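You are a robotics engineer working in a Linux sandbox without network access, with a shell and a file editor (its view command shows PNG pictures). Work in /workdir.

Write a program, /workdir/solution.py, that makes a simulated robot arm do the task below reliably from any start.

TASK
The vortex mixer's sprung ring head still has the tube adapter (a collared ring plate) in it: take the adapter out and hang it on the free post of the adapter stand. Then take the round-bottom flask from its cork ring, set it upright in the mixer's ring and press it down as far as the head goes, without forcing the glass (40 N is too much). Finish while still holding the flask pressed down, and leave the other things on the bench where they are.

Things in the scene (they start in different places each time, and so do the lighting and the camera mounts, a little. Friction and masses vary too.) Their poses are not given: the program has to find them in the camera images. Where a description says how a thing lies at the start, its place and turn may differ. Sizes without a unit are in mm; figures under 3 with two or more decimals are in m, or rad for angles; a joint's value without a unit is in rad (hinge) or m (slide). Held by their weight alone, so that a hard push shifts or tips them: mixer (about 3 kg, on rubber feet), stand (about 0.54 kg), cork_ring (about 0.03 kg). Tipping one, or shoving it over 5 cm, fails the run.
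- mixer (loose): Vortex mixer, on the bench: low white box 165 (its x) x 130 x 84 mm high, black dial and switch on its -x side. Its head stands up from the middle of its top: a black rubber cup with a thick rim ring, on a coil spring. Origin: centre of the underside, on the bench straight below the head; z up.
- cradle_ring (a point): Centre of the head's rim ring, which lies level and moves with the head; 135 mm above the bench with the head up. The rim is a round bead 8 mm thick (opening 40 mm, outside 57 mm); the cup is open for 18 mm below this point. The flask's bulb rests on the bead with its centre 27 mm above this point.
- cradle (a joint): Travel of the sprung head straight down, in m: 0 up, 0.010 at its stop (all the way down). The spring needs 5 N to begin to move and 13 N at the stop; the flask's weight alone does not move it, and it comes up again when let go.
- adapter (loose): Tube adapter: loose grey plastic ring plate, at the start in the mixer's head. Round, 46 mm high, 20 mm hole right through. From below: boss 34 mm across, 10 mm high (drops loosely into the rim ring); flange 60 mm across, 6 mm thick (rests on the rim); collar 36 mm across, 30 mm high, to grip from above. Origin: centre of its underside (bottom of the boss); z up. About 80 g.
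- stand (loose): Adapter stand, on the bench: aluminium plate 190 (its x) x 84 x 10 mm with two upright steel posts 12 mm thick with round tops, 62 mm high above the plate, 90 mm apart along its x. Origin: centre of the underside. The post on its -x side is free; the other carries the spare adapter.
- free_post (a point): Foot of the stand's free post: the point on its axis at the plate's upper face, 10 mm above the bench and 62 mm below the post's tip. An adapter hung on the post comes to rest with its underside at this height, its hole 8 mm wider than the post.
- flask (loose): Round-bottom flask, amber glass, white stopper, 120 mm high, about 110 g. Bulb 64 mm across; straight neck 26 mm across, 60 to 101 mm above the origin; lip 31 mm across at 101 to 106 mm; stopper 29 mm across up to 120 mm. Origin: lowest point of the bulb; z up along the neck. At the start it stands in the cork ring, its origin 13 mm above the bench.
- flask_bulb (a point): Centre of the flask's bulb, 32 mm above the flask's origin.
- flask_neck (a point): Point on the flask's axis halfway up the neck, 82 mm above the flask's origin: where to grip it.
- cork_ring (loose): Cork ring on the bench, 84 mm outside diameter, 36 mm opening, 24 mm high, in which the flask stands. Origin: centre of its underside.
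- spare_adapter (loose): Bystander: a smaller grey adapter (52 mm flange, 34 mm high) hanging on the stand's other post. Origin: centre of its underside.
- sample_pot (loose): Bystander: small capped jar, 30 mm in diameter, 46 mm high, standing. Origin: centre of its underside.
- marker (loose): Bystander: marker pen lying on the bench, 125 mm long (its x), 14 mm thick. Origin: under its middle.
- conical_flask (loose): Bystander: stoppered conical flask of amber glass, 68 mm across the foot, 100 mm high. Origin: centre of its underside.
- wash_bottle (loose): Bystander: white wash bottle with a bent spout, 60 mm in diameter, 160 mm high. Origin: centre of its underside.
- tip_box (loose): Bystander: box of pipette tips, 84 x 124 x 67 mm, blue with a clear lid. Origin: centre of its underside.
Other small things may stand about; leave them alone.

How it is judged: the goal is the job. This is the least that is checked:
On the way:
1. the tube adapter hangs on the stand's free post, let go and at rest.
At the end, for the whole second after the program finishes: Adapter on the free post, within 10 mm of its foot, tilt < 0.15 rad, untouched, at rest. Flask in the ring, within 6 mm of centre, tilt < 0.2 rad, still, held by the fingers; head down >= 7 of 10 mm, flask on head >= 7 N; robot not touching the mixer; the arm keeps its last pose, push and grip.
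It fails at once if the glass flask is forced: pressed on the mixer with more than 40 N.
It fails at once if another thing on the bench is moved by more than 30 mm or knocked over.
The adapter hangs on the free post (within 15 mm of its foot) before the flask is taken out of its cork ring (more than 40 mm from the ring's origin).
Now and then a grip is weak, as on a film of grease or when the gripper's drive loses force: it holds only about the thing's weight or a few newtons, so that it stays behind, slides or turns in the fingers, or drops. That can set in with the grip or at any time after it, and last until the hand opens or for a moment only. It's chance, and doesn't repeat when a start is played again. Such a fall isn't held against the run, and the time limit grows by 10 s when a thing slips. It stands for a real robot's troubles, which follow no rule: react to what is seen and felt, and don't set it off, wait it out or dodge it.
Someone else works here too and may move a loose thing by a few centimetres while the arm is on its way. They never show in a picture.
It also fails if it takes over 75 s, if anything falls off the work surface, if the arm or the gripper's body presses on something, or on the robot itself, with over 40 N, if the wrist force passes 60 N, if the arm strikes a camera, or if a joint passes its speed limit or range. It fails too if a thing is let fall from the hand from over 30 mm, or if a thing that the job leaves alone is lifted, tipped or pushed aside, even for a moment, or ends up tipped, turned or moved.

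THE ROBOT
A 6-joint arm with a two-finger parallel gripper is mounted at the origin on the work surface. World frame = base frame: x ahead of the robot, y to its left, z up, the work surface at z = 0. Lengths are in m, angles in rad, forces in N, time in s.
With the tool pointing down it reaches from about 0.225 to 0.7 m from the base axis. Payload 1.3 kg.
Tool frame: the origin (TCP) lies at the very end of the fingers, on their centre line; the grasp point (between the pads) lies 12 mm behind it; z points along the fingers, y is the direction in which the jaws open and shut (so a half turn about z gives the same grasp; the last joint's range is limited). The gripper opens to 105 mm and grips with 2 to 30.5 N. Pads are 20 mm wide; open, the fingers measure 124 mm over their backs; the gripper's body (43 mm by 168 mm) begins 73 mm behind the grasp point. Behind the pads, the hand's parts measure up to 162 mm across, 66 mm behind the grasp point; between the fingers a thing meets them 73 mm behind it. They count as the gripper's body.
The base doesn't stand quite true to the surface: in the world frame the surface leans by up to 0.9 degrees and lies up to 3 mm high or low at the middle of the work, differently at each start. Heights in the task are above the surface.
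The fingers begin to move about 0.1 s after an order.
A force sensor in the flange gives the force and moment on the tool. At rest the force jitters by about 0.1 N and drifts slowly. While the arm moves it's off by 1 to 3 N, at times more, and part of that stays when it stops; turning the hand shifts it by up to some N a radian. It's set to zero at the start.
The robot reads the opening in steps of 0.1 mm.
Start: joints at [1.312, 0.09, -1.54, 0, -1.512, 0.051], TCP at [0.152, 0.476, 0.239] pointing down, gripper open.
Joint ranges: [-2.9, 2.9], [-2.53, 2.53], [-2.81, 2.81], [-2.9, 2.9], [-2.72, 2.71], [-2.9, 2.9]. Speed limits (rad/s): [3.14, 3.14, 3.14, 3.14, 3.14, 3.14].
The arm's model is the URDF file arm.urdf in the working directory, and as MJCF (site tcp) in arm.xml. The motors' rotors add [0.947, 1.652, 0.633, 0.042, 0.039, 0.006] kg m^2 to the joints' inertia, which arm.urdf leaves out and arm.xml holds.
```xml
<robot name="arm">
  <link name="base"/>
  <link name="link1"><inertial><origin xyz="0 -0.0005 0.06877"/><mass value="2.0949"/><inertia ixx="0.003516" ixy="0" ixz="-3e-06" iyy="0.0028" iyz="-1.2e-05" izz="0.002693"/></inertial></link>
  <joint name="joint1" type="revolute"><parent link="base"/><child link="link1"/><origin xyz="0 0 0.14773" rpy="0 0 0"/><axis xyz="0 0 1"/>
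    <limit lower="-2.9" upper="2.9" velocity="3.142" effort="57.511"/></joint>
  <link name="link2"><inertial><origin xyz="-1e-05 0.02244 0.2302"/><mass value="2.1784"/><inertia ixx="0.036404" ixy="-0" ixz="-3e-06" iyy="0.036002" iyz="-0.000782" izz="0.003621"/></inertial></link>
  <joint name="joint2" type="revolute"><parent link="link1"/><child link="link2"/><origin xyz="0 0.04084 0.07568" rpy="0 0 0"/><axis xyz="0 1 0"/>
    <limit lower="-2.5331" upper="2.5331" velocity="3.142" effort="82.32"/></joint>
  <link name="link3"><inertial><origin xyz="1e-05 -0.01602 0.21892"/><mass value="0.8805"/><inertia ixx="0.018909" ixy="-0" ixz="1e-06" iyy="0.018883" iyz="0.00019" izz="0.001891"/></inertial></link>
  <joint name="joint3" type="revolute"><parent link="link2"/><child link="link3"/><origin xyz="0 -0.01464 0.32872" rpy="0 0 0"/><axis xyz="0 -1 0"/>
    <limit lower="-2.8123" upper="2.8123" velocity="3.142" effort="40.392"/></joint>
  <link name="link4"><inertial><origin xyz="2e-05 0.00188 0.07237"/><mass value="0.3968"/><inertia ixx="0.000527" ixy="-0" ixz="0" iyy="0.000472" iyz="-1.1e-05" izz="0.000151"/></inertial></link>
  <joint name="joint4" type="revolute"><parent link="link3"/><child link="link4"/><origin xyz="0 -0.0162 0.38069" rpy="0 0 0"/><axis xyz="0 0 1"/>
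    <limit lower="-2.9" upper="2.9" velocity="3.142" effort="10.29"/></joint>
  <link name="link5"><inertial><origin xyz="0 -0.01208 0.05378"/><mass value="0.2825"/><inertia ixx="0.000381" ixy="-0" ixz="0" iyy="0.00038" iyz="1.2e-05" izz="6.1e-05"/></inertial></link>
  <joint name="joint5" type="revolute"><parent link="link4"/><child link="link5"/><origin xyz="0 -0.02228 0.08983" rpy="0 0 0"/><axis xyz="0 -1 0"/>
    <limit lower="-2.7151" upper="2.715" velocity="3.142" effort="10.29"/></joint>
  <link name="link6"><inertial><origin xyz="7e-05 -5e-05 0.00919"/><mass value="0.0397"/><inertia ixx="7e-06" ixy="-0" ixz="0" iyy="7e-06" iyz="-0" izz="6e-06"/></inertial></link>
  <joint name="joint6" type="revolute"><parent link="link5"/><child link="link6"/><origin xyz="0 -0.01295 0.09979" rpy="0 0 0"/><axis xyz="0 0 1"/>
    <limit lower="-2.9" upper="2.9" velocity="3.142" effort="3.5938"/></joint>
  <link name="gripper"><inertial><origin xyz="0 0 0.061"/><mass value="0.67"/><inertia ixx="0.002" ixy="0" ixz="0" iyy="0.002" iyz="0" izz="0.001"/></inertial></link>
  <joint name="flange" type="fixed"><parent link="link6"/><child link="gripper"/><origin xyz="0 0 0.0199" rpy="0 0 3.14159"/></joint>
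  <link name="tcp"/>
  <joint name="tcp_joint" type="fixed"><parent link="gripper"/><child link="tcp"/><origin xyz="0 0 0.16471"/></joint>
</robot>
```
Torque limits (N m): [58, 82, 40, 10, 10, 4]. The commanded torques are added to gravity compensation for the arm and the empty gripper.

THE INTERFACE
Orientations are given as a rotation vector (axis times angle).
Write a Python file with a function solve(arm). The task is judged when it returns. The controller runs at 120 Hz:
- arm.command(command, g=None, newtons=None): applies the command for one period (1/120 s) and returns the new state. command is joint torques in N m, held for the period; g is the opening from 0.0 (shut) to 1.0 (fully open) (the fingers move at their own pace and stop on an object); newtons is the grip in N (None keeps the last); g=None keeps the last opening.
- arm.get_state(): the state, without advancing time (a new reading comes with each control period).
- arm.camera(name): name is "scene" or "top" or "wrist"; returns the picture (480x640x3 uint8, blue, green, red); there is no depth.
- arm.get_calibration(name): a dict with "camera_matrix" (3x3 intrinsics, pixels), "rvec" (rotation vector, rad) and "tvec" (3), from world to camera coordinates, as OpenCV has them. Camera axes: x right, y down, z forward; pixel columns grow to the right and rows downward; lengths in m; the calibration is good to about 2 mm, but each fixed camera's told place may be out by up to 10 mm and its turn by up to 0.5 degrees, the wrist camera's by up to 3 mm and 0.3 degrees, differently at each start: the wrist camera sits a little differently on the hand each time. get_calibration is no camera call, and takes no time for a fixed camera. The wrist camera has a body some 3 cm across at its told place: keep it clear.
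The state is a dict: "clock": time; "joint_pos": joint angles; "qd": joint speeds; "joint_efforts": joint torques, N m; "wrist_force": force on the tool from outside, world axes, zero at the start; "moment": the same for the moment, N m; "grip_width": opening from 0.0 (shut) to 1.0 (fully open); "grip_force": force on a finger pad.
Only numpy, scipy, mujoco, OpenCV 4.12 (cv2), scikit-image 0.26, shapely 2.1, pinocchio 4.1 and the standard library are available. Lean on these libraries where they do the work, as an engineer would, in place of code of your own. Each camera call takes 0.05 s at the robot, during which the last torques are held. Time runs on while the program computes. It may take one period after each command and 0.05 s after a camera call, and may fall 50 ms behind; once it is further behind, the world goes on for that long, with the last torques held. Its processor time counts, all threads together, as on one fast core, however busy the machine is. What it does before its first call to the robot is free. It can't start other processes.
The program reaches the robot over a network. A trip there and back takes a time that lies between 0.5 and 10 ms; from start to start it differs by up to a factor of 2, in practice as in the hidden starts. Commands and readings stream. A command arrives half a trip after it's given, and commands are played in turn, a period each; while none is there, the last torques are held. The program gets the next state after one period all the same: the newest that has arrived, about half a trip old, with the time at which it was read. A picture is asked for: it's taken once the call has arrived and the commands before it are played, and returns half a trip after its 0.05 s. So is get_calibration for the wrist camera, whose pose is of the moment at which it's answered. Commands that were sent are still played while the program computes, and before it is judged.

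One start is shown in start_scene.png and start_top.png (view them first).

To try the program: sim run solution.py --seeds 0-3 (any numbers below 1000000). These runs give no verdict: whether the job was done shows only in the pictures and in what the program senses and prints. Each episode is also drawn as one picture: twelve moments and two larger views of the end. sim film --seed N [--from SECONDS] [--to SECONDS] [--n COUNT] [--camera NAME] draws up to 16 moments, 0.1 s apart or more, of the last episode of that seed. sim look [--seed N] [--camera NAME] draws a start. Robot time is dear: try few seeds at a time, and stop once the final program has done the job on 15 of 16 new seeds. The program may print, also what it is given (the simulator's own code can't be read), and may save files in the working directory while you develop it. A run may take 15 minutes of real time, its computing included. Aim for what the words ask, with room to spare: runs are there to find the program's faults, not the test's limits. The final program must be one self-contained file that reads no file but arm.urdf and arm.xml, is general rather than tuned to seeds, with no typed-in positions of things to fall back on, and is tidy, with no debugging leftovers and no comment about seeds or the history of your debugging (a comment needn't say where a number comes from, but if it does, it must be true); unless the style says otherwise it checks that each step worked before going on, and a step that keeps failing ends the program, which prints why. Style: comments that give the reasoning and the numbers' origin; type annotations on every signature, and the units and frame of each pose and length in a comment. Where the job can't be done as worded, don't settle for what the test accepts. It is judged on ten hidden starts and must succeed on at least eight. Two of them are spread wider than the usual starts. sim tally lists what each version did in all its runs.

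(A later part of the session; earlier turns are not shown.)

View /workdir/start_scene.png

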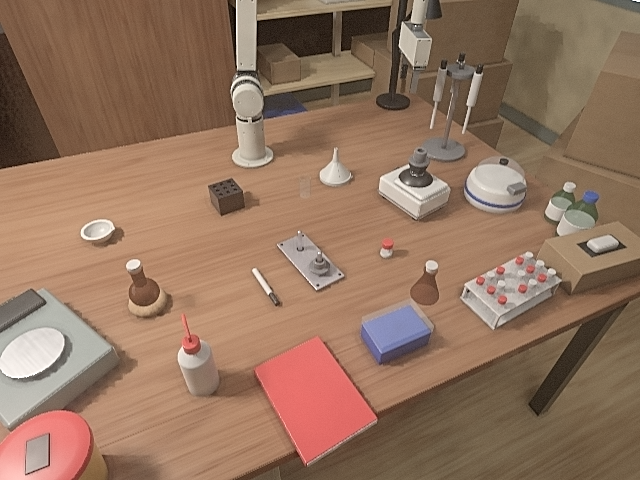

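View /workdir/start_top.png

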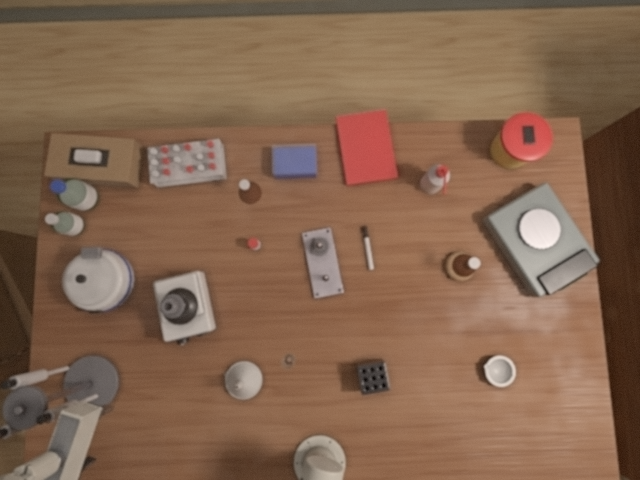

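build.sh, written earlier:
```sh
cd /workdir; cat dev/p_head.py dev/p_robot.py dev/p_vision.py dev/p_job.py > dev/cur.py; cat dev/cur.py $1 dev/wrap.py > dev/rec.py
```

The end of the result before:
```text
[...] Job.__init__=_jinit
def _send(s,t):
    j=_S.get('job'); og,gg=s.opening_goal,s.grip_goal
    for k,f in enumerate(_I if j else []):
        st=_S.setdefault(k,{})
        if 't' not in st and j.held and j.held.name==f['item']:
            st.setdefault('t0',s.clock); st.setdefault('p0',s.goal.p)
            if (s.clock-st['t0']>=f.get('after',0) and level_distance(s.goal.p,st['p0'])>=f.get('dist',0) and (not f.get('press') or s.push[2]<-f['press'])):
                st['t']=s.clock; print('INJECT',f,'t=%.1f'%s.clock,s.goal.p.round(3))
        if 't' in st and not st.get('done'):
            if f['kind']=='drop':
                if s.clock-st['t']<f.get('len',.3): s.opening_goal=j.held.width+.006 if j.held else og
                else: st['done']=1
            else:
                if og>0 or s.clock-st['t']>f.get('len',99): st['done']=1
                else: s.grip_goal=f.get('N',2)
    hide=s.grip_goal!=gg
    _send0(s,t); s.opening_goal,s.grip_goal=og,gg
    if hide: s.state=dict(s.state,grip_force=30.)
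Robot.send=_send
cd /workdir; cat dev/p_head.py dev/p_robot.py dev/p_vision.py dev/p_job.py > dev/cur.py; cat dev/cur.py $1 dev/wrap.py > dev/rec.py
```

```bash
cd /workdir && cat dev/show.py dev/wrap.py && cat > dev/coarse3.py <<'E'
import sys,pickle,glob,time; sys.path.insert(0,'dev')
from show import *
c=pickle.load(open(sorted(glob.glob('data/p0*'))[0],'rb'))['top'][0]
cam=Pose(c['tvec'],rotation(c['rvec'])).inverse()
b0=Plan.best; rec=[]
def best(s,score,z):
    p,cell=b0(s,score,z); sc=np.where(s.allowed&(np.hypot(s.x-p[0],s.y-p[1])>.08),score,-9); q=np.unravel_index(sc.argmax(),sc.shape); rec.append((p,np.array([s.x[q],s.y[q],z]))); return p,cell
Plan.best=best; ims=[]
for k in map(int,sys.argv[1:]):
    im=cv2.imread(f'data/look/top_{k}.png')
    v=View(im,c['camera_matrix'],upright(np.zeros(3)),cam); P=Plan(v,np.array([0,-.75]),np.array([.9,.75]),.003); rec.clear()
    m=P.find_mixer(); f=P.find_flask(); s=P.facing_spare(P.find_plate(np.arange(24)*np.pi/24))
    im=im.copy()
    for (a,b),col in zip(rec,((0,0,255),(0,255,0),(255,0,0))):
        cv2.circle(im,tuple(v.project(a).astype(int)),22,col,2); cv2.circle(im,tuple(v.project(b).astype(int)),14,col,1)
    cv2.circle(im,tuple(v.project(s.to_parent(POST_FOOT)).astype(int)),6,(255,0,255),1)
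    cv2.putText(im,str(k),(10,30),0,1,(255,255,255),2); ims.append(im)
while len(ims)%3: ims.append(ims[0]*0)
cv2.imwrite('/tmp/m.png',np.vstack([np.hstack(ims[i:i+3]) for i in range(0,len(ims),3)]))
E
python dev/coarse3.py 37 130 111 32 60 27
```

View /tmp/m.png

```text
import sys,pickle; sys.path.insert(0,'dev')
from cur import *
import cur
np.set_printoptions(precision=1,suppress=True,linewidth=200)
def getview(R,i):
    im,K,c,m,t,g=R['views'][i]; return View(im,K,Pose(*c),Pose(*m))
def draw(v,shape,pose,im=None):
    im=v.image.copy() if im is None else im
    P,px,n,c=match_edges(v,v.camera,shape,pose,2.5); x=v.project(pose.to_parent(P))
    for a,b,k in zip(x,px,c): cv2.circle(im,tuple((a*16).astype(int).tolist()),16,(0,255,0) if k>EDGE_CONTRAST and np.linalg.norm(a-b)<1.5 else (0,0,255),-1,cv2.LINE_AA,4)
    return im
def sheet(ims,path='/tmp/m.png',w=3):
    ims=ims+[ims[0]*0]*(-len(ims)%w); cv2.imwrite(path,np.vstack([np.hstack(ims[i:i+w]) for i in range(0,len(ims),w)]))
if __name__=='__main__':
    R=pickle.load(open(sys.argv[1],'rb')); ims={}
    lo,hi=(int(sys.argv[2]),int(sys.argv[3])) if len(sys.argv)>2 else (1,99)
    for f in R['fits']:
        i=f['v'][-1]; v=getview(R,i); v.mount=Pose(*f['mount']); v.clear=f['clear']; p=Pose(*f['pose']); h=v.carrier.inverse()@p
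        print(i,'t=%.1f'%R['views'][i][4],f['shape'],'sup %.2f'%f['support'],p.p*1e3,'d',(p.p-f['guess'][0])*1e3,'axis',p.R[:2,2]*1e3,'tool',h.p*1e3, v.mount.p*1e3 if len(f['v'])>1 else '')
        if lo<=i<=hi:
            im=draw(v,getattr(cur,f['shape']),p,ims.get(i)); cv2.drawContours(im,cv2.findContours(v.clear,cv2.RETR_LIST,cv2.CHAIN_APPROX_SIMPLE)[0],-1,(255,100,0),1); cv2.putText(im,str(i),(8,25),0,.8,(0,255,255),2); ims[i]=im
    for i in range(lo,min(hi+1,len(R['views']))): ims.setdefault(i,R['views'][i][0])
    if ims: sheet([ims[k] for k in sorted(ims)],w=3 if len(ims)<=12 else 4)

# ---- dev recorder ----
import pickle as _pk, time as _tm, traceback as _tb
_REC={'fits':[],'log':[],'views':[]}
_fit0=fit; _solve0=solve; _vi=View.__init__
def _vinit(s,*a):
    _vi(s,*a); s.id=len(_REC['views']); _REC['views'].append((s.image,s.matrix,(s.carrier.p,s.carrier.R),(s.mount.p,s.mount.R),_REC['log'][-1][0] if _REC['log'] else 0,_REC['log'][-1][-2] if _REC['log'] else 1))
View.__init__=_vinit
def fit(views,shape,guess,doubt,*a,**k):
    f=_fit0(views,shape,guess,doubt,*a,**k)
    name=[n for n,v in globals().items() if v is shape][0]
    _REC['fits'].append(dict(v=[v.id for v in views],clear=views[-1].clear.copy(),shape=name,guess=(guess.p,guess.R),doubt=doubt,pose=(f.pose.p,f.pose.R),mount=(f.mount.p,f.mount.R),support=f.support))
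    return f
class _Arm:
    def __init__(s,a): s.a=a
    def __getattr__(s,n): return getattr(s.a,n)
    def command(s,t,g=None,newtons=None):
        st=s.a.command(t,g,newtons); _REC['log'].append(np.r_[st['clock'],st['joint_pos'],st['qd'],t,st['wrist_force'],st['moment'],st['grip_width'],st['grip_force']]); return st
def solve(arm):
    try: _solve0(_Arm(arm))
    except Exception: print(_tb.format_exc())
    n='data/r%d.pkl'%(_tm.time()*1000%1e9); _pk.dump(_REC,open(n,'wb')); print('saved',n)
```

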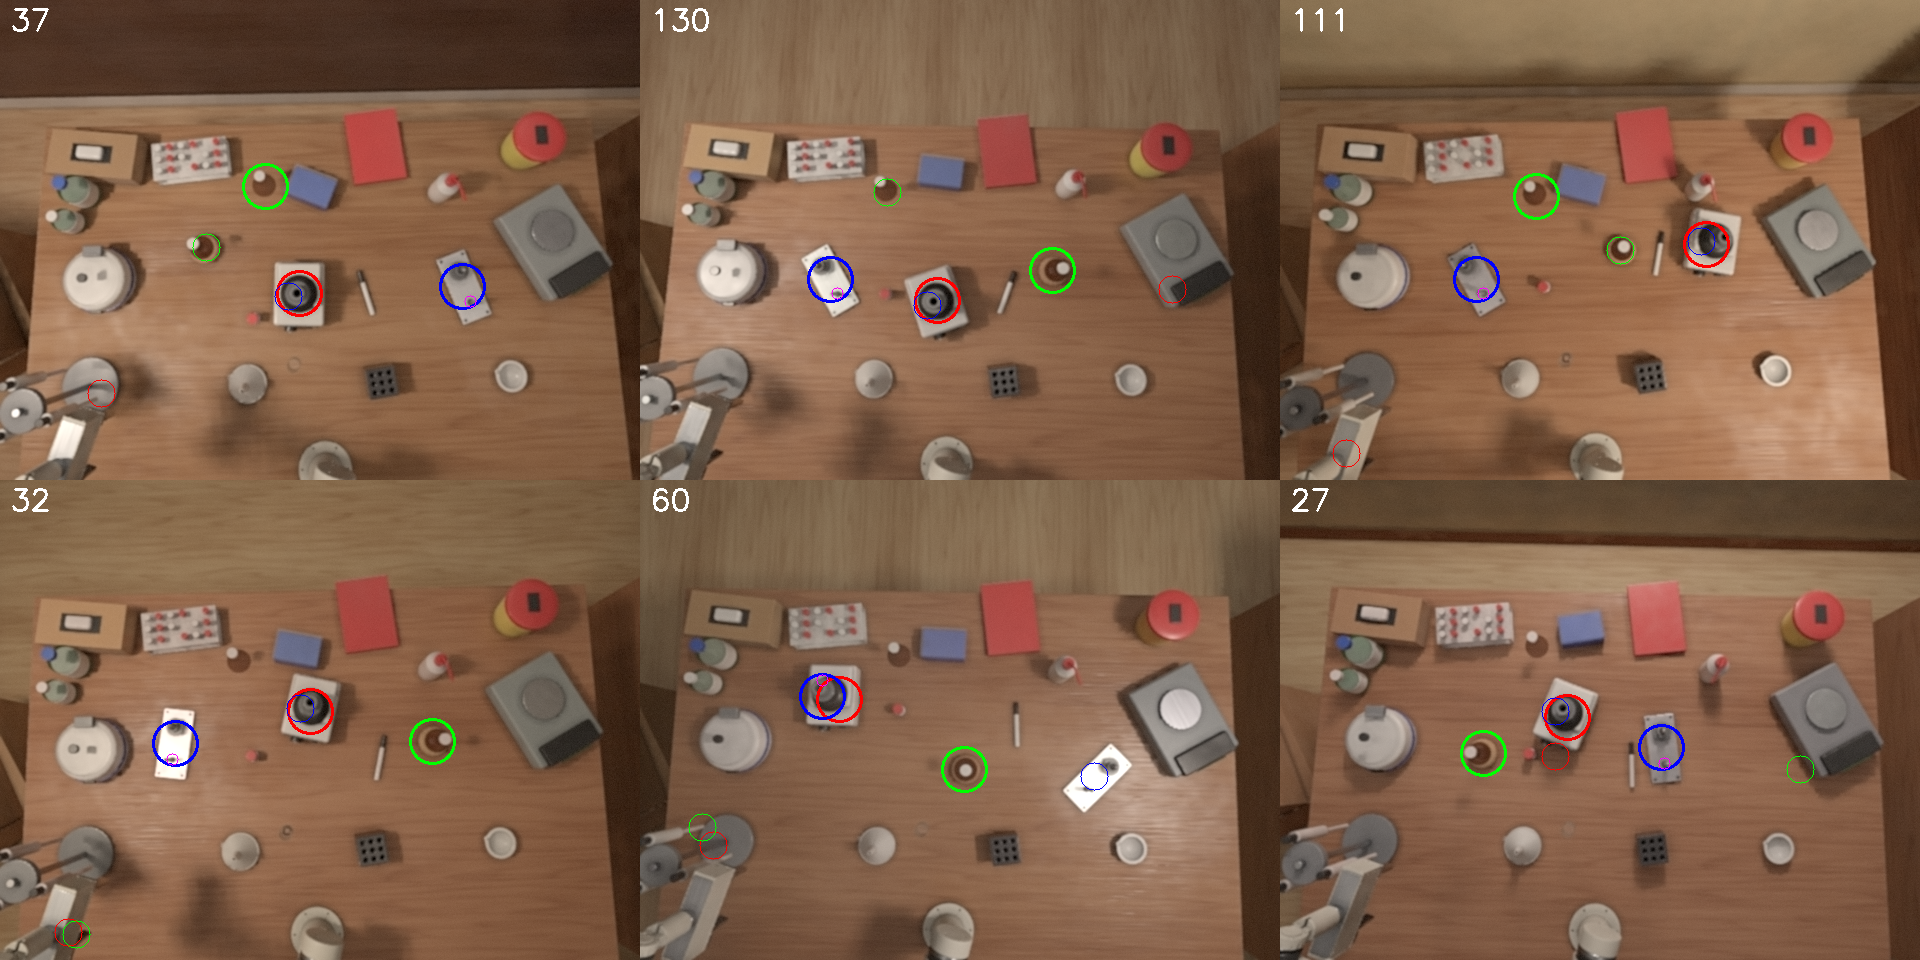

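```bash
cd /workdir && cat > dev/coarse4.py <<'E'
import sys,pickle,glob,time; sys.path.insert(0,'dev')
from show import *
c=pickle.load(open(sorted(glob.glob('data/p0*'))[0],'rb'))['top'][0]
cam=Pose(c['tvec'],rotation(c['rvec'])).inverse(); print(cam.p)
rows=[];crops=[]
for k in range(140):
    im=cv2.imread(f'data/look/top_{k}.png')
    v=View(im,c['camera_matrix'],upright(np.zeros(3)),cam); P=Plan(v,np.array([0,-.75]),np.array([.9,.75]),.003)
    white=P.at(P.white,.133); st=P.ring_mean(white,0,.012)-2*P.ring_mean(white,.02,.03)
    bulb=P.ring_mean(P.at(P.amber,.045),0,.028); cork=P.ring_mean(P.at(P.cork,.018),.032,.04)
    sc=np.maximum(st,0)*(bulb+.3); r=np.hypot(P.x,P.y)
    row=[k]; cr=[]
    for zone in ((P.x<.66)&(P.x>.3)&(abs(P.y)<.4),(P.x>.68)&(P.x<.85)&(P.y>0)&(P.y<.25)):
        q=np.unravel_index(np.where(zone,sc,-9).argmax(),sc.shape); row+=[P.x[q],P.y[q],st[q],bulb[q],cork[q]]
        u=v.project(np.array([P.x[q],P.y[q],.04])).astype(int); cr.append(cv2.resize(im[u[1]-30:u[1]+30,u[0]-30:u[0]+30],None,fx=2,fy=2))
    rows.append(row); crops.append(np.vstack(cr))
r=np.array(rows); np.set_printoptions(precision=2)
for p in (0,2,10,50,90,98,100): print(p,np.percentile(r[:,1:],p,axis=0))
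o=np.argsort(r[:,4]+1.5*r[:,5])[:15]; print(r[o])
o2=np.argsort(r[:,3])[:15]; print(r[o2])
cv2.imwrite('/tmp/m.png',np.vstack([np.hstack([crops[i] for i in oo]) for oo in (o,o2,range(15))]))
E
python dev/coarse4.py
```

View /tmp/m.png

```text
[ 0.4 -0.   1.2]
0 [ 0.4  -0.4   0.31  0.01 -0.14  0.68  0.09  0.35  0.04 -0.23]
2 [ 0.42 -0.39  0.36  0.38 -0.04  0.71  0.11  0.58  0.33 -0.22]
10 [ 0.44 -0.32  0.98  0.48  0.    0.73  0.12  0.9   0.5  -0.16]
50 [ 0.52  0.    1.    0.64  0.14  0.77  0.16  0.99  0.67 -0.07]
90 [ 0.63  0.34  1.    0.81  0.31  0.82  0.2   1.    0.83 -0.  ]
98 [0.65 0.38 1.   0.84 0.38 0.84 0.22 1.   0.86 0.04]
100 [0.66 0.4  1.   0.87 0.43 0.85 0.24 1.   0.89 0.06]
[[ 11.     0.49  -0.21   0.5    0.01   0.04   0.81   0.15   0.99   0.76  -0.02]
 [ 38.     0.49  -0.17   0.44   0.19  -0.04   0.81   0.15   0.97   0.68  -0.07]
 [ 90.     0.59  -0.03   1.     0.39  -0.     0.78   0.19   1.     0.49  -0.09]
 [136.     0.52   0.05   1.     0.42  -0.01   0.77   0.15   1.     0.63  -0.04]
 [103.     0.47  -0.02   0.98   0.45   0.01   0.76   0.17   0.98   0.57  -0.03]
 [ 70.     0.6   -0.07   1.     0.53  -0.03   0.77   0.17   1.     0.74  -0.01]
 [  3.     0.47   0.28   0.31   0.55  -0.03   0.85   0.13   0.97   0.5   -0.13]
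 [128.     0.61   0.06   1.     0.53  -0.02   0.81   0.2    0.8    0.69  -0.03]
 [122.     0.58  -0.01   1.     0.42   0.06   0.76   0.11   0.9    0.3   -0.22]
 [ 76.     0.46  -0.02   1.     0.48   0.03   0.83   0.18   1.     0.79  -0.02]
 [131.     0.56  -0.07   0.99   0.44   0.05   0.79   0.13   0.98   0.63   0.01]
 [ 35.     0.58  -0.02   1.     0.48   0.03   0.77   0.17   0.98   0.59  -0.07]
 [ 65.     0.56  -0.06   0.99   0.52   0.01   0.79   0.17   0.98   0.83  -0.03]
 [124.     0.54  -0.11   1.     0.53   0.01   0.75   0.18   0.89   0.73  -0.01]
 [ 37.     0.58   0.29   1.     0.78  -0.14   0.75   0.13   0.98   0.68  -0.05]]
[[  3.     0.47   0.28   0.31   0.55  -0.03   0.85   0.13   0.97   0.5   -0.13]
 [ 55.     0.66   0.06   0.34   0.45   0.22   0.77   0.15   0.99   0.63  -0.02]
 [101.     0.58   0.4    0.35   0.83   0.13   0.68   0.16   1.     0.76   0.01]
 [  5.     0.66   0.02   0.36   0.53   0.16   0.77   0.16   0.99   0.6   -0.02]
 [ 47.     0.52  -0.4    0.41   0.77   0.14   0.8    0.2    0.55   0.53  -0.14]
 [ 38.     0.49  -0.17   0.44   0.19  -0.04   0.81   0.15   0.97   0.68  -0.07]
 [ 11.     0.49  -0.21   0.5    0.01   0.04   0.81   0.15   0.99   0.76  -0.02]
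 [ 53.     0.58  -0.35   0.65   0.79   0.17   0.79   0.19   0.99   0.84  -0.  ]
 [ 77.     0.44   0.34   0.75   0.81   0.34   0.72   0.2    1.     0.69  -0.04]
 [  2.     0.58   0.37   0.8    0.83  -0.04   0.8    0.18   0.98   0.88  -0.12]
 [134.     0.58   0.4    0.95   0.87   0.23   0.82   0.18   0.99   0.89  -0.01]
 [ 52.     0.6   -0.25   0.97   0.7    0.07   0.76   0.17   0.99   0.83   0.01]
 [ 94.     0.49  -0.27   0.97   0.69   0.05   0.77   0.13   0.99   0.79  -0.07]
 [ 41.     0.66  -0.1    0.98   0.59   0.27   0.84   0.15   0.98   0.52  -0.2 ]
 [111.     0.56  -0.08   0.98   0.54   0.07   0.72   0.15   0.99   0.78  -0.04]]
```

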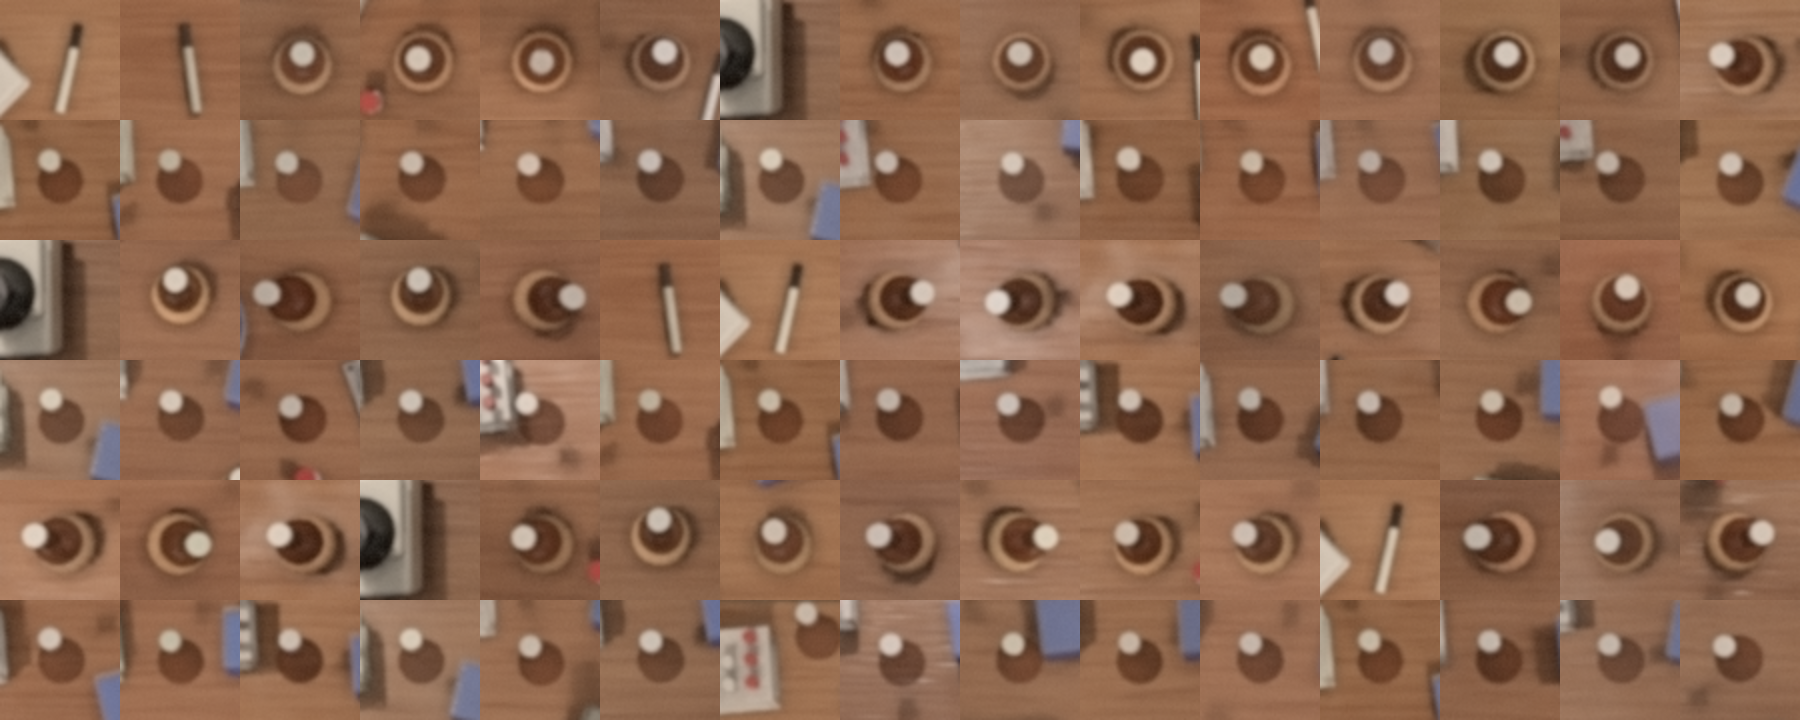

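```bash
cd /workdir && cat > dev/coarse4.py <<'E'
import sys,pickle,glob,time; sys.path.insert(0,'dev')
from show import *
c=pickle.load(open(sorted(glob.glob('data/p0*'))[0],'rb'))['top'][0]
cam=Pose(c['tvec'],rotation(c['rvec'])).inverse(); print(cam.p)
rows=[];crops=[]
for k in range(140):
    im=cv2.imread(f'data/look/top_{k}.png')
    v=View(im,c['camera_matrix'],upright(np.zeros(3)),cam); P=Plan(v,np.array([0,-.75]),np.array([.9,.75]),.003)
    white=P.at(P.white,.133); st=P.ring_mean(white,0,.012)-2*P.ring_mean(white,.02,.03)
    bulb=P.ring_mean(P.at(P.amber,.045),0,.028); cork=P.ring_mean(P.at(P.cork,.018),.032,.04)
    L=P.at(v.light-v.wood_light,.018); g=np.hypot(*np.gradient(L)); G=P.at(P.grey,.018)
    e1=P.ring_mean((np.clip(g/.04,0,1)*(1-G)).astype(np.float32),.040,.048)
    e2=P.ring_mean(L*(1-G),.034,.040)-P.ring_mean(L*(1-G),.043,.049)
    sc=np.maximum(st,0)*(bulb+.3); r=np.hypot(P.x,P.y)
    row=[k]; cr=[]
    for zone in ((P.x<.68)&(P.x>.3)&(abs(P.y)<.46),(P.x>.68)&(P.x<.85)&(P.y>0)&(P.y<.25)):
        q=np.unravel_index(np.where(zone,sc,-9).argmax(),sc.shape); row+=[r[q],st[q],bulb[q],cork[q],e1[q],e2[q]]
    rows.append(row)
r=np.array(rows); np.set_printoptions(precision=2)
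for p in (0,2,10,50,90,98,100): print(p,np.percentile(r[:,1:],p,axis=0))
print(r[np.argsort(r[:,5]-r[:,11])[:8]])
E
python dev/coarse4.py
```

```text
[ 0.4 -0.   1.2]
0 [ 0.43  0.65  0.36 -0.14  0.62 -0.12  0.7   0.35  0.04 -0.23  0.29 -0.1 ]
2 [ 0.43  0.93  0.4  -0.03  0.65 -0.05  0.73  0.58  0.33 -0.22  0.33 -0.09]
10 [ 0.47  0.98  0.48  0.01  0.71  0.01  0.75  0.9   0.5  -0.16  0.35 -0.08]
50 [ 0.59  1.    0.65  0.15  0.77  0.08  0.78  0.99  0.67 -0.07  0.4  -0.07]
90 [ 0.68  1.    0.81  0.31  0.85  0.18  0.83  1.    0.83 -0.    0.48 -0.05]
98 [ 0.71  1.    0.85  0.38  0.89  0.21  0.85  1.    0.86  0.04  0.53 -0.03]
100 [0.71 1.   0.92 0.43 0.92 0.25 0.88 1.   0.89 0.06 0.55 0.03]
[[ 71.     0.56   0.98   0.64   0.15   0.62   0.03   0.78   0.98   0.34  -0.17   0.46  -0.05]
 [ 20.     0.56   0.99   0.48   0.08   0.69   0.06   0.81   1.     0.78   0.04   0.53  -0.07]
 [102.     0.61   0.99   0.76  -0.03   0.7    0.03   0.76   0.99   0.71  -0.1    0.52  -0.01]
 [ 16.     0.53   0.99   0.7    0.1    0.72   0.09   0.79   0.98   0.84  -0.03   0.53  -0.05]
 [120.     0.58   1.     0.84   0.09   0.72   0.05   0.74   1.     0.8   -0.04   0.51  -0.04]
 [ 12.     0.63   1.     0.79   0.     0.75   0.16   0.81   0.98   0.85   0.01   0.53  -0.06]
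 [134.     0.71   1.     0.88   0.26   0.65   0.02   0.84   0.99   0.89  -0.01   0.42  -0.09]
 [ 21.     0.64   0.99   0.61   0.08   0.74   0.04   0.75   0.85   0.45  -0.14   0.49  -0.06]]
```

```bash
cd /workdir && PYTHONPATH=dev python - <<'E'
from ed import *
between(V,"    def best(self","    def clutter(",'''    def peaks(self, score: Array) -> Iterator[tuple[Array, tuple[int, ...]]]:
        """World points (m, z = 0) and cells of the three highest peaks of `score` within
        reach, best first and at least 6 cm apart."""
        score = np.where(self.allowed, score, -np.inf)
        for _ in range(3):
            cell = np.unravel_index(score.argmax(), score.shape)
            point = np.array([self.x[cell], self.y[cell], 0.0])
            yield point, cell
            score[self.distance_to(point) < 0.06] = -np.inf

    def distance_to(self, point: Array) -> Array:
        """Map of the level distance (m) from the world point `point`."""
        return np.hypot(self.x - point[0], self.y - point[1])

    def find_mixer(self) -> Pose:
        """World pose of the best dark disc on a white housing that has wood around it."""
        dome = self.ring_mean(self.at(self.dark, 0.095, 0.5), 0.03, 0.045)
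        housing = self.ring_mean(self.at(self.white, DOME_HEIGHT, 0.5), 0.052, 0.062)
        around = self.ring_mean(self.at(self.grey, 0.04, 0.2), 0.125, 0.14)
        return upright(next(self.peaks(dome * housing * (1 - around)))[0])

    def find_flasks(self) -> list[Pose]:
        """World poses of white stoppers over amber bulbs, likeliest first. What tells the
        round flask from the conical one is the cork ring: yellowish, with an outer edge."""
        white = self.at(self.white, FLASK_IN_CORK + FLASK_HEIGHT)
        stopper = self.ring_mean(white, 0.0, 0.012) - 2 * self.ring_mean(white, 0.02, 0.03)
        bulb = self.ring_mean(self.at(self.amber, FLASK_IN_CORK + BULB_RADIUS), 0.0, 0.028)
        slope = np.hypot(*np.gradient(self.at(self.view.light, 0.018), self.cell))      # 1/m
        edges = np.clip(slope / 13.0, 0, 1) * (1 - self.at(self.grey, 0.018, 1.0))
        cork = (self.ring_mean(edges, 0.04, 0.048)
                + self.ring_mean(self.at(self.cork, 0.018), 0.032, 0.04))
        score = np.maximum(stopper, 0) * np.minimum(bulb, 0.4) * np.maximum(cork, 0.1)
        return [upright(point + FLASK_IN_CORK * UP) for point, _ in self.peaks(score)]

    def find_plate(self, yaws: Array, mixer: Pose) -> Pose:
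        """World pose of the best grey rectangle of the plate's size, at one of `yaws` (rad),
        other than the housing of the mixer at the world pose `mixer`."""
        grey = self.at(self.grey, POST_FOOT[2], 0.5)
        x, y = self.offsets(0.125)
        scores = []
        for yaw in yaws:
            beyond = np.maximum(np.abs(x * np.cos(yaw) + y * np.sin(yaw)) - PLATE_HALF[0],
                                np.abs(y * np.cos(yaw) - x * np.sin(yaw)) - PLATE_HALF[1])
            inside, border = beyond < 0, (beyond > 0) & (beyond < 0.016)
            scores.append(cv2.filter2D(grey, -1, inside / inside.sum() - border / border.sum()))
        # Side by side, their centres are still half of each one's width apart: 0.107 m.
        centre, cell = next(self.peaks(np.max(scores, axis=0) * (self.distance_to(mixer.p) > 0.1)))
        return upright(centre, yaws[np.argmax([score[cell] for score in scores])])

''')
between(V,"        for _ in range(3):\n            point, cell = self.best(score, 0.0)","    def facing_spare",'''        return [point for point, cell in self.peaks(score) if score[cell] > 0.25]

''')
sub(V,"zone: Array) -> Iterator[Array]:","zone: Array) -> list[Array]:")
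sub(J,"self.first.facing_spare(self.first.find_plate(np.arange(24) * np.pi / 24))","self.first.facing_spare(\n            self.first.find_plate(np.arange(24) * np.pi / 24, self.mixer))")
sub(J,"self.cork = self.first.find_flask()      #","self.cork = self.first.find_flasks()[0]      #")
sub(J,"find_plate(yaws).shifted(self.stand.p[2] * UP)\n","find_plate(yaws, self.mixer)\n            guess = guess.shifted(self.stand.p[2] * UP)\n")
sub(J,"self.nearby(view, self.cork.p).find_flask()","self.nearby(view, self.cork.p).find_flasks()[0]")
sub(J,"np.hypot(plan.x - point[0], plan.y - point[1]) < 0.1","plan.distance_to(point) < 0.1")
E
sh dev/build.sh; cat dev/ed.py; cat > dev/coarse2.py <<'E'
import sys,pickle,glob,time; sys.path.insert(0,'dev')
from show import *
c=pickle.load(open(sorted(glob.glob('data/p0*'))[0],'rb'))['top'][0]
cam=Pose(c['tvec'],rotation(c['rvec'])).inverse()
b0=Plan.peaks; rec=[]
def peaks(s,score):
    L=list(b0(s,score)); p,cell=L[0]; sc=np.where(s.allowed&(s.distance_to(p)>.08),score,-9); rec.append((score[cell],sc.max())); return iter(L)
Plan.peaks=peaks; rows=[];ims=[]
for k in range(int(sys.argv[1])):
    im=cv2.imread(f'data/look/top_{k}.png')
    v=View(im,c['camera_matrix'],upright(np.zeros(3)),cam); P=Plan(v,np.array([0,-.75]),np.array([.9,.75]),.003); rec.clear()
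    m=P.find_mixer(); f=P.find_flasks()[0]; s=P.facing_spare(P.find_plate(np.arange(24)*np.pi/24,m))
    L=lambda x,r: v.sample(v.light,s.to_parent(circle(.014,r,DARK).points+[x,0,0])); bare=np.median(L(0,.01))
    d=[np.median(abs(L(x,.018)-bare)) for x in (.045,-.045)]
    rows.append([k,*[b/a for a,b in rec],d[0],d[1],bearing(s.R[:,0]),*m.p[:2],*f.p[:2],*s.p[:2]])
    u=v.project(s.p).astype(int); ims.append(cv2.resize(im[u[1]-50:u[1]+50,u[0]-50:u[0]+50],None,fx=3,fy=3))
r=np.array(rows); np.set_printoptions(precision=2)
for j,n in ((1,'mixer'),(2,'flask'),(3,'stand')): print(n,r[np.argsort(-r[:,j])[:5]][:,[0,j]].round(2).tolist())
o=np.argsort(r[:,4]-r[:,5])[:6]; print(r[o][:,[0,4,5,6]]); print(r[:,6:].min(0),r[:,6:].max(0)); print([np.hypot(r[:,j],r[:,j+1]).max() for j in (7,9,11)])
sheet([ims[i] for i in o],w=6)
E
python dev/coarse2.py 140
```

View /tmp/m.png

```text
def sub(path,a,b):
    s=open(path).read(); assert s.count(a)==1,(path,a,s.count(a)); open(path,'w').write(s.replace(a,b))
def between(path,a,b,new):
    s=open(path).read(); i=s.index(a); j=s.index(b,i) if b else len(s); open(path,'w').write(s[:i]+new+s[j:])
H,Rb,V,J='dev/p_head.py','dev/p_robot.py','dev/p_vision.py','dev/p_job.py'
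mixer [[12.0, 0.37], [31.0, 0.33], [28.0, 0.31], [49.0, 0.3], [115.0, 0.3]]
flask [[102.0, 0.61], [111.0, 0.57], [37.0, 0.56], [120.0, 0.55], [101.0, 0.45]]
stand [[60.0, 0.93], [68.0, 0.69], [32.0, 0.68], [132.0, 0.65], [122.0, 0.63]]
[[ 27.     0.12   0.05   0.13]
 [117.     0.19   0.06  -0.26]
 [131.     0.2    0.08   0.  ]
 [ 18.     0.22   0.03   0.26]
 [ 90.     0.32   0.08   0.  ]
 [  6.     0.26   0.02   0.13]]
[-0.79  0.38 -0.44  0.4  -0.42  0.4  -0.42] [0.79 0.68 0.41 0.67 0.41 0.69 0.42]
[np.float64(0.7286110073283274), np.float64(0.710043660629401), np.float64(0.7498619873016634)]
```

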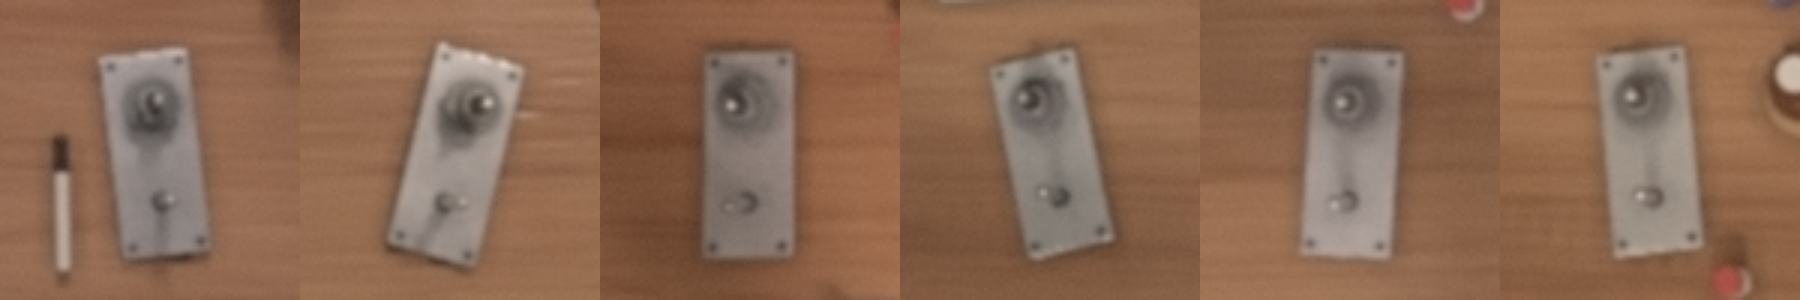

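```bash
cd /workdir && cat > /tmp/a.py <<'E'
import sys,pickle,glob,time; sys.path.insert(0,'dev')
from show import *
c=pickle.load(open(sorted(glob.glob('data/p0*'))[0],'rb'))['top'][0]
cam=Pose(c['tvec'],rotation(c['rvec'])).inverse()
b0=Plan.peaks; rec=[]
def peaks(s,score): rec.append(score); return b0(s,score)
Plan.peaks=peaks; ims=[]
for k in (60,68,32):
    im=cv2.imread(f'data/look/top_{k}.png')
    v=View(im,c['camera_matrix'],upright(np.zeros(3)),cam); P=Plan(v,np.array([0,-.75]),np.array([.9,.75]),.003); rec.clear()
    m=P.find_mixer(); s=P.find_plate(np.arange(24)*np.pi/24,m); print(v.wood_warmth,[(p*1e3,rec[-1][c]) for p,c in b0(P,rec[-1])])
    ims+=[(np.clip(x[::-1,::-1],0,1)*255).astype(np.uint8) for x in (P.at(P.grey,.01,.5),rec[-1]*P.allowed,P.at(v.warmth,.01))]
sheet(ims)
E
python /tmp/a.py
```

View /tmp/m.png

```text
0.5154662132263184 [(array([ 435., -393.,    0.]), np.float32(0.49698317)), (array([297., 621.,   0.]), np.float32(0.463772)), (array([510., 561.,   0.]), np.float32(0.44465005))]
0.5216364860534668 [(array([ 594., -417.,    0.]), np.float32(0.7395875)), (array([153., 744.,   0.]), np.float32(0.5116728)), (array([522., 549.,   0.]), np.float32(0.49866408))]
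0.6011285781860352 [(array([534., 378.,   0.]), np.float32(0.68580234)), (array([264., 627.,   0.]), np.float32(0.46295074)), (array([480., 588.,   0.]), np.float32(0.46286464))]
```

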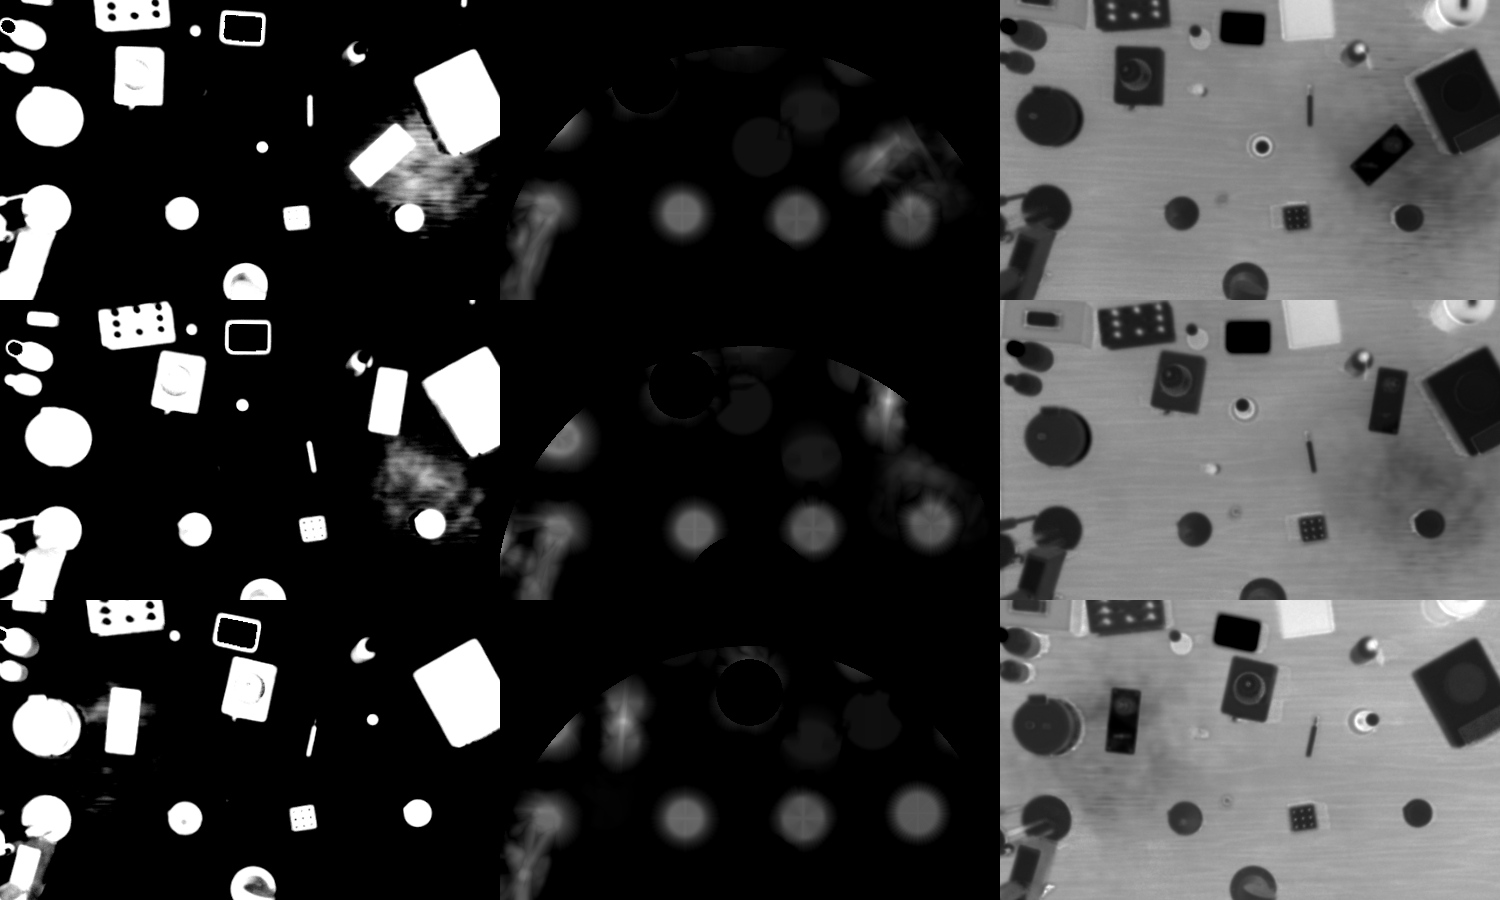

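```bash
cd /workdir && PYTHONPATH=dev python - <<'E'
from ed import *
between(V,"        grey = self.at(self.grey, POST_FOOT[2], 0.5)\n        x, y","        # Side by side",'''        # Where a lamp glares the wood turns greyish too, but the plate is paler still.
        pale = np.clip(1.0 - self.view.warmth / self.view.wood_warmth, 0, 1) * (self.grey > 0)
        grey, pale = (self.at(layer, POST_FOOT[2], 0.5) for layer in (self.grey, pale))
        x, y = self.offsets(0.125)
        scores = []
        for yaw in yaws:
            beyond = np.maximum(np.abs(x * np.cos(yaw) + y * np.sin(yaw)) - PLATE_HALF[0],
                                np.abs(y * np.cos(yaw) - x * np.sin(yaw)) - PLATE_HALF[1])
            inside, border = (part / part.sum() for part in (beyond < 0, abs(beyond - 0.008) < 0.008))
            scores.append(cv2.filter2D(pale, -1, inside - border) * cv2.filter2D(grey, -1, inside) ** 2)
''')
between(V,"        def light(x: float, radius: float) -> Array:","        return stand if plus",'''        def light(x: float, radii: Sequence[float]) -> Array:
            points = np.vstack([circle(0.014, radius, SHADED).points for radius in radii])
            return self.view.sample(self.view.light, stand.to_parent(points + [x, 0.0, 0.0]))
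        bare = np.median(light(0.0, [0.01]))
        plus, minus = (np.median(np.abs(light(x, [0.012, 0.016, 0.02]) - bare)) for x in (0.045, -0.045))
''')
E
sh dev/build.sh; sed -i 's/d=\[np.median(abs(L(x,.018)-bare))/d=[np.median(abs(np.r_[L(x,.012),L(x,.016),L(x,.02)]-bare))/' dev/coarse2.py; time python dev/coarse2.py 140; sim look --help | head -20
```

```text
mixer [[12.0, 0.37], [31.0, 0.33], [28.0, 0.31], [49.0, 0.3], [115.0, 0.3]]
flask [[102.0, 0.61], [111.0, 0.57], [37.0, 0.56], [120.0, 0.55], [101.0, 0.45]]
stand [[60.0, 0.55], [122.0, 0.52], [68.0, 0.51], [11.0, 0.51], [16.0, 0.51]]
[[ 27.     0.16   0.05   0.13]
 [131.     0.21   0.1    0.  ]
 [117.     0.24   0.06  -0.26]
 [ 18.     0.24   0.05   0.26]
 [ 63.     0.26   0.03   0.26]
 [ 90.     0.3    0.07   0.  ]]
[-0.79  0.38 -0.44  0.4  -0.42  0.4  -0.42] [0.79 0.68 0.41 0.67 0.41 0.69 0.42]
[np.float64(0.7286110073283274), np.float64(0.710043660629401), np.float64(0.7498619873016634)]
usage: sim look [-h] [--seed SEED] [--camera CAMERA]

options:
  -h, --help       show this help message and exit
  --seed SEED
  --camera CAMERA

real	1m39.250s
user	1m40.787s
sys	0m1.224s
```

```bash
cd /workdir && PYTHONPATH=dev python - <<'E'
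from ed import *
sub(V,'''    def find_flasks(self) -> list[Pose]:
        """World poses of white stoppers over amber bulbs, likeliest first. What tells the
        round flask from the conical one is the cork ring: yellowish, with an outer edge."""''','''    def find_flask(self) -> Pose:
        """World pose of the best white stopper over an amber bulb. What tells the round
        flask from the conical one is the cork ring: yellowish, with an outer edge."""''')
sub(V,"        return [upright(point + FLASK_IN_CORK * UP) for point, _ in self.peaks(score)]","        return upright(next(self.peaks(score))[0] + FLASK_IN_CORK * UP)")
sub(V,"(reach < 0.76)       # m, a little more than the arm's","(reach < 0.78)       # m, a little more than the arm's")
sub(J,"self.first.find_flasks()[0]","self.first.find_flask()")
sub(J,".p).find_flasks()[0]",".p).find_flask()")
E
sh dev/build.sh; sed -i 's/find_flasks()\[0\]/find_flask()/; s/range(int(sys.argv\[1\]))/range(int(sys.argv[1]),int(sys.argv[2]))/' dev/coarse2.py; sim look --seed 140 --camera top; ls -t pics | head -3
```

```text
picture: /workdir/pics/look_195.png
look_195.png
film_22_9.png
film_22_8.png
```

```bash
cd /workdir && for k in $(seq 140 239); do f=$(sim look --seed $k --camera top | awk '{print $2}'); mv $f data/look/top_$k.png; done; python dev/coarse2.py 140 240
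```

```text
mixer [[177.0, 0.4], [167.0, 0.35], [196.0, 0.34], [235.0, 0.34], [213.0, 0.32]]
flask [[176.0, 0.55], [147.0, 0.55], [152.0, 0.51], [192.0, 0.47], [230.0, 0.45]]
stand [[217.0, 0.6], [171.0, 0.55], [221.0, 0.55], [204.0, 0.53], [219.0, 0.53]]
[[190.     0.31   0.11   0.13]
 [231.     0.29   0.08   0.  ]
 [198.     0.28   0.06   0.  ]
 [159.     0.32   0.09  -0.52]
 [239.     0.31   0.08  -0.65]
 [212.     0.28   0.02   0.  ]]
[-0.79  0.37 -0.41  0.38 -0.43  0.41 -0.43] [0.65 0.69 0.4  0.67 0.41 0.66 0.41]
[np.float64(0.7354651589300475), np.float64(0.7242002485500816), np.float64(0.73268820107874)]
```

```bash
cd /workdir && cat > dev/shift.py <<'E'

# ---- dev: pretend things were moved, by offsetting the estimates ----
_bo=Job.bring_over; _fi=Job.find_in; _rg=np.random.default_rng(); _done=set()
def _off(p,turn=0.):
    a=_rg.uniform(0,6.28); print('OFFSET',(0.045*heading(a)).round(3)); return p.nudged(np.r_[0.045*heading(a),0,0,turn])
def _bring(s,*a):
    if s.held.name not in _done:
        _done.add(s.held.name)
        if s.held is TUBE_ADAPTER: s.stand=_off(s.stand,_rg.choice([-.3,.3]))
        else: s.mixer=_off(s.mixer)
    return _bo(s,*a)
def _find(s,item,place):
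    if place not in _done:
        _done.add(place)
        if place=='cork': s.cork=_off(s.cork)
        elif place=='ring': s.mixer=_off(s.mixer)
    return _fi(s,item,place)
Job.bring_over=_bring; Job.find_in=_find
E
sh dev/build.sh dev/shift.py; sim run dev/rec.py --seeds 60; sim run dev/rec.py --seeds 111
```

```text
seed 60: ran (44.11 s, 2.0 s of it while the program computed)
  peaks (forces smoothed over 0.04 s; joint_speed as a share of its limit): {'wrist_N': 18.11, 'joint_speed': 0.54}
  printed:
    OFFSET [-0.043  0.012  0.   ]
    OFFSET [-0.035  0.028  0.   ]
    OFFSET [ 0.031 -0.033  0.   ]
    OFFSET [ 0.034 -0.029  0.   ]
    34.8 s, move_flask: the press is not right: 12.4 N, 16.9 mm of travel, 0.9 mm off centre, tilt 0.05 rad
    Pressed: 20.7 N, 12.6 mm of travel, 1.0 mm off centre, tilt 0.04 rad.
    42.8 s: adapter hung up, flask held down in the mixer's head.
    saved data/r223851726.pkl
seed 60 drawn, picture: /workdir/pics/film_23_60.png
1 run
seed 111: ran (41.53 s, 2.32 s of it while the program computed)
  peaks (forces smoothed over 0.04 s; joint_speed as a share of its limit): {'wrist_N': 19.33, 'joint_speed': 0.54}
  printed:
    OFFSET [ 0.04  -0.021  0.   ]
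    OFFSET [0.011 0.044 0.   ]
    OFFSET [-0.02 -0.04  0.  ]
    OFFSET [-0.035 -0.029  0.   ]
    33.0 s, move_flask: the press is not right: 10.2 N, 17.1 mm of travel, 0.3 mm off centre, tilt 0.04 rad
    Pressed: 21.0 N, 10.8 mm of travel, 0.1 mm off centre, tilt 0.02 rad.
    40.2 s: adapter hung up, flask held down in the mixer's head.
    saved data/r224033864.pkl
seed 111 drawn, picture: /workdir/pics/film_24_111.png
1 run
```

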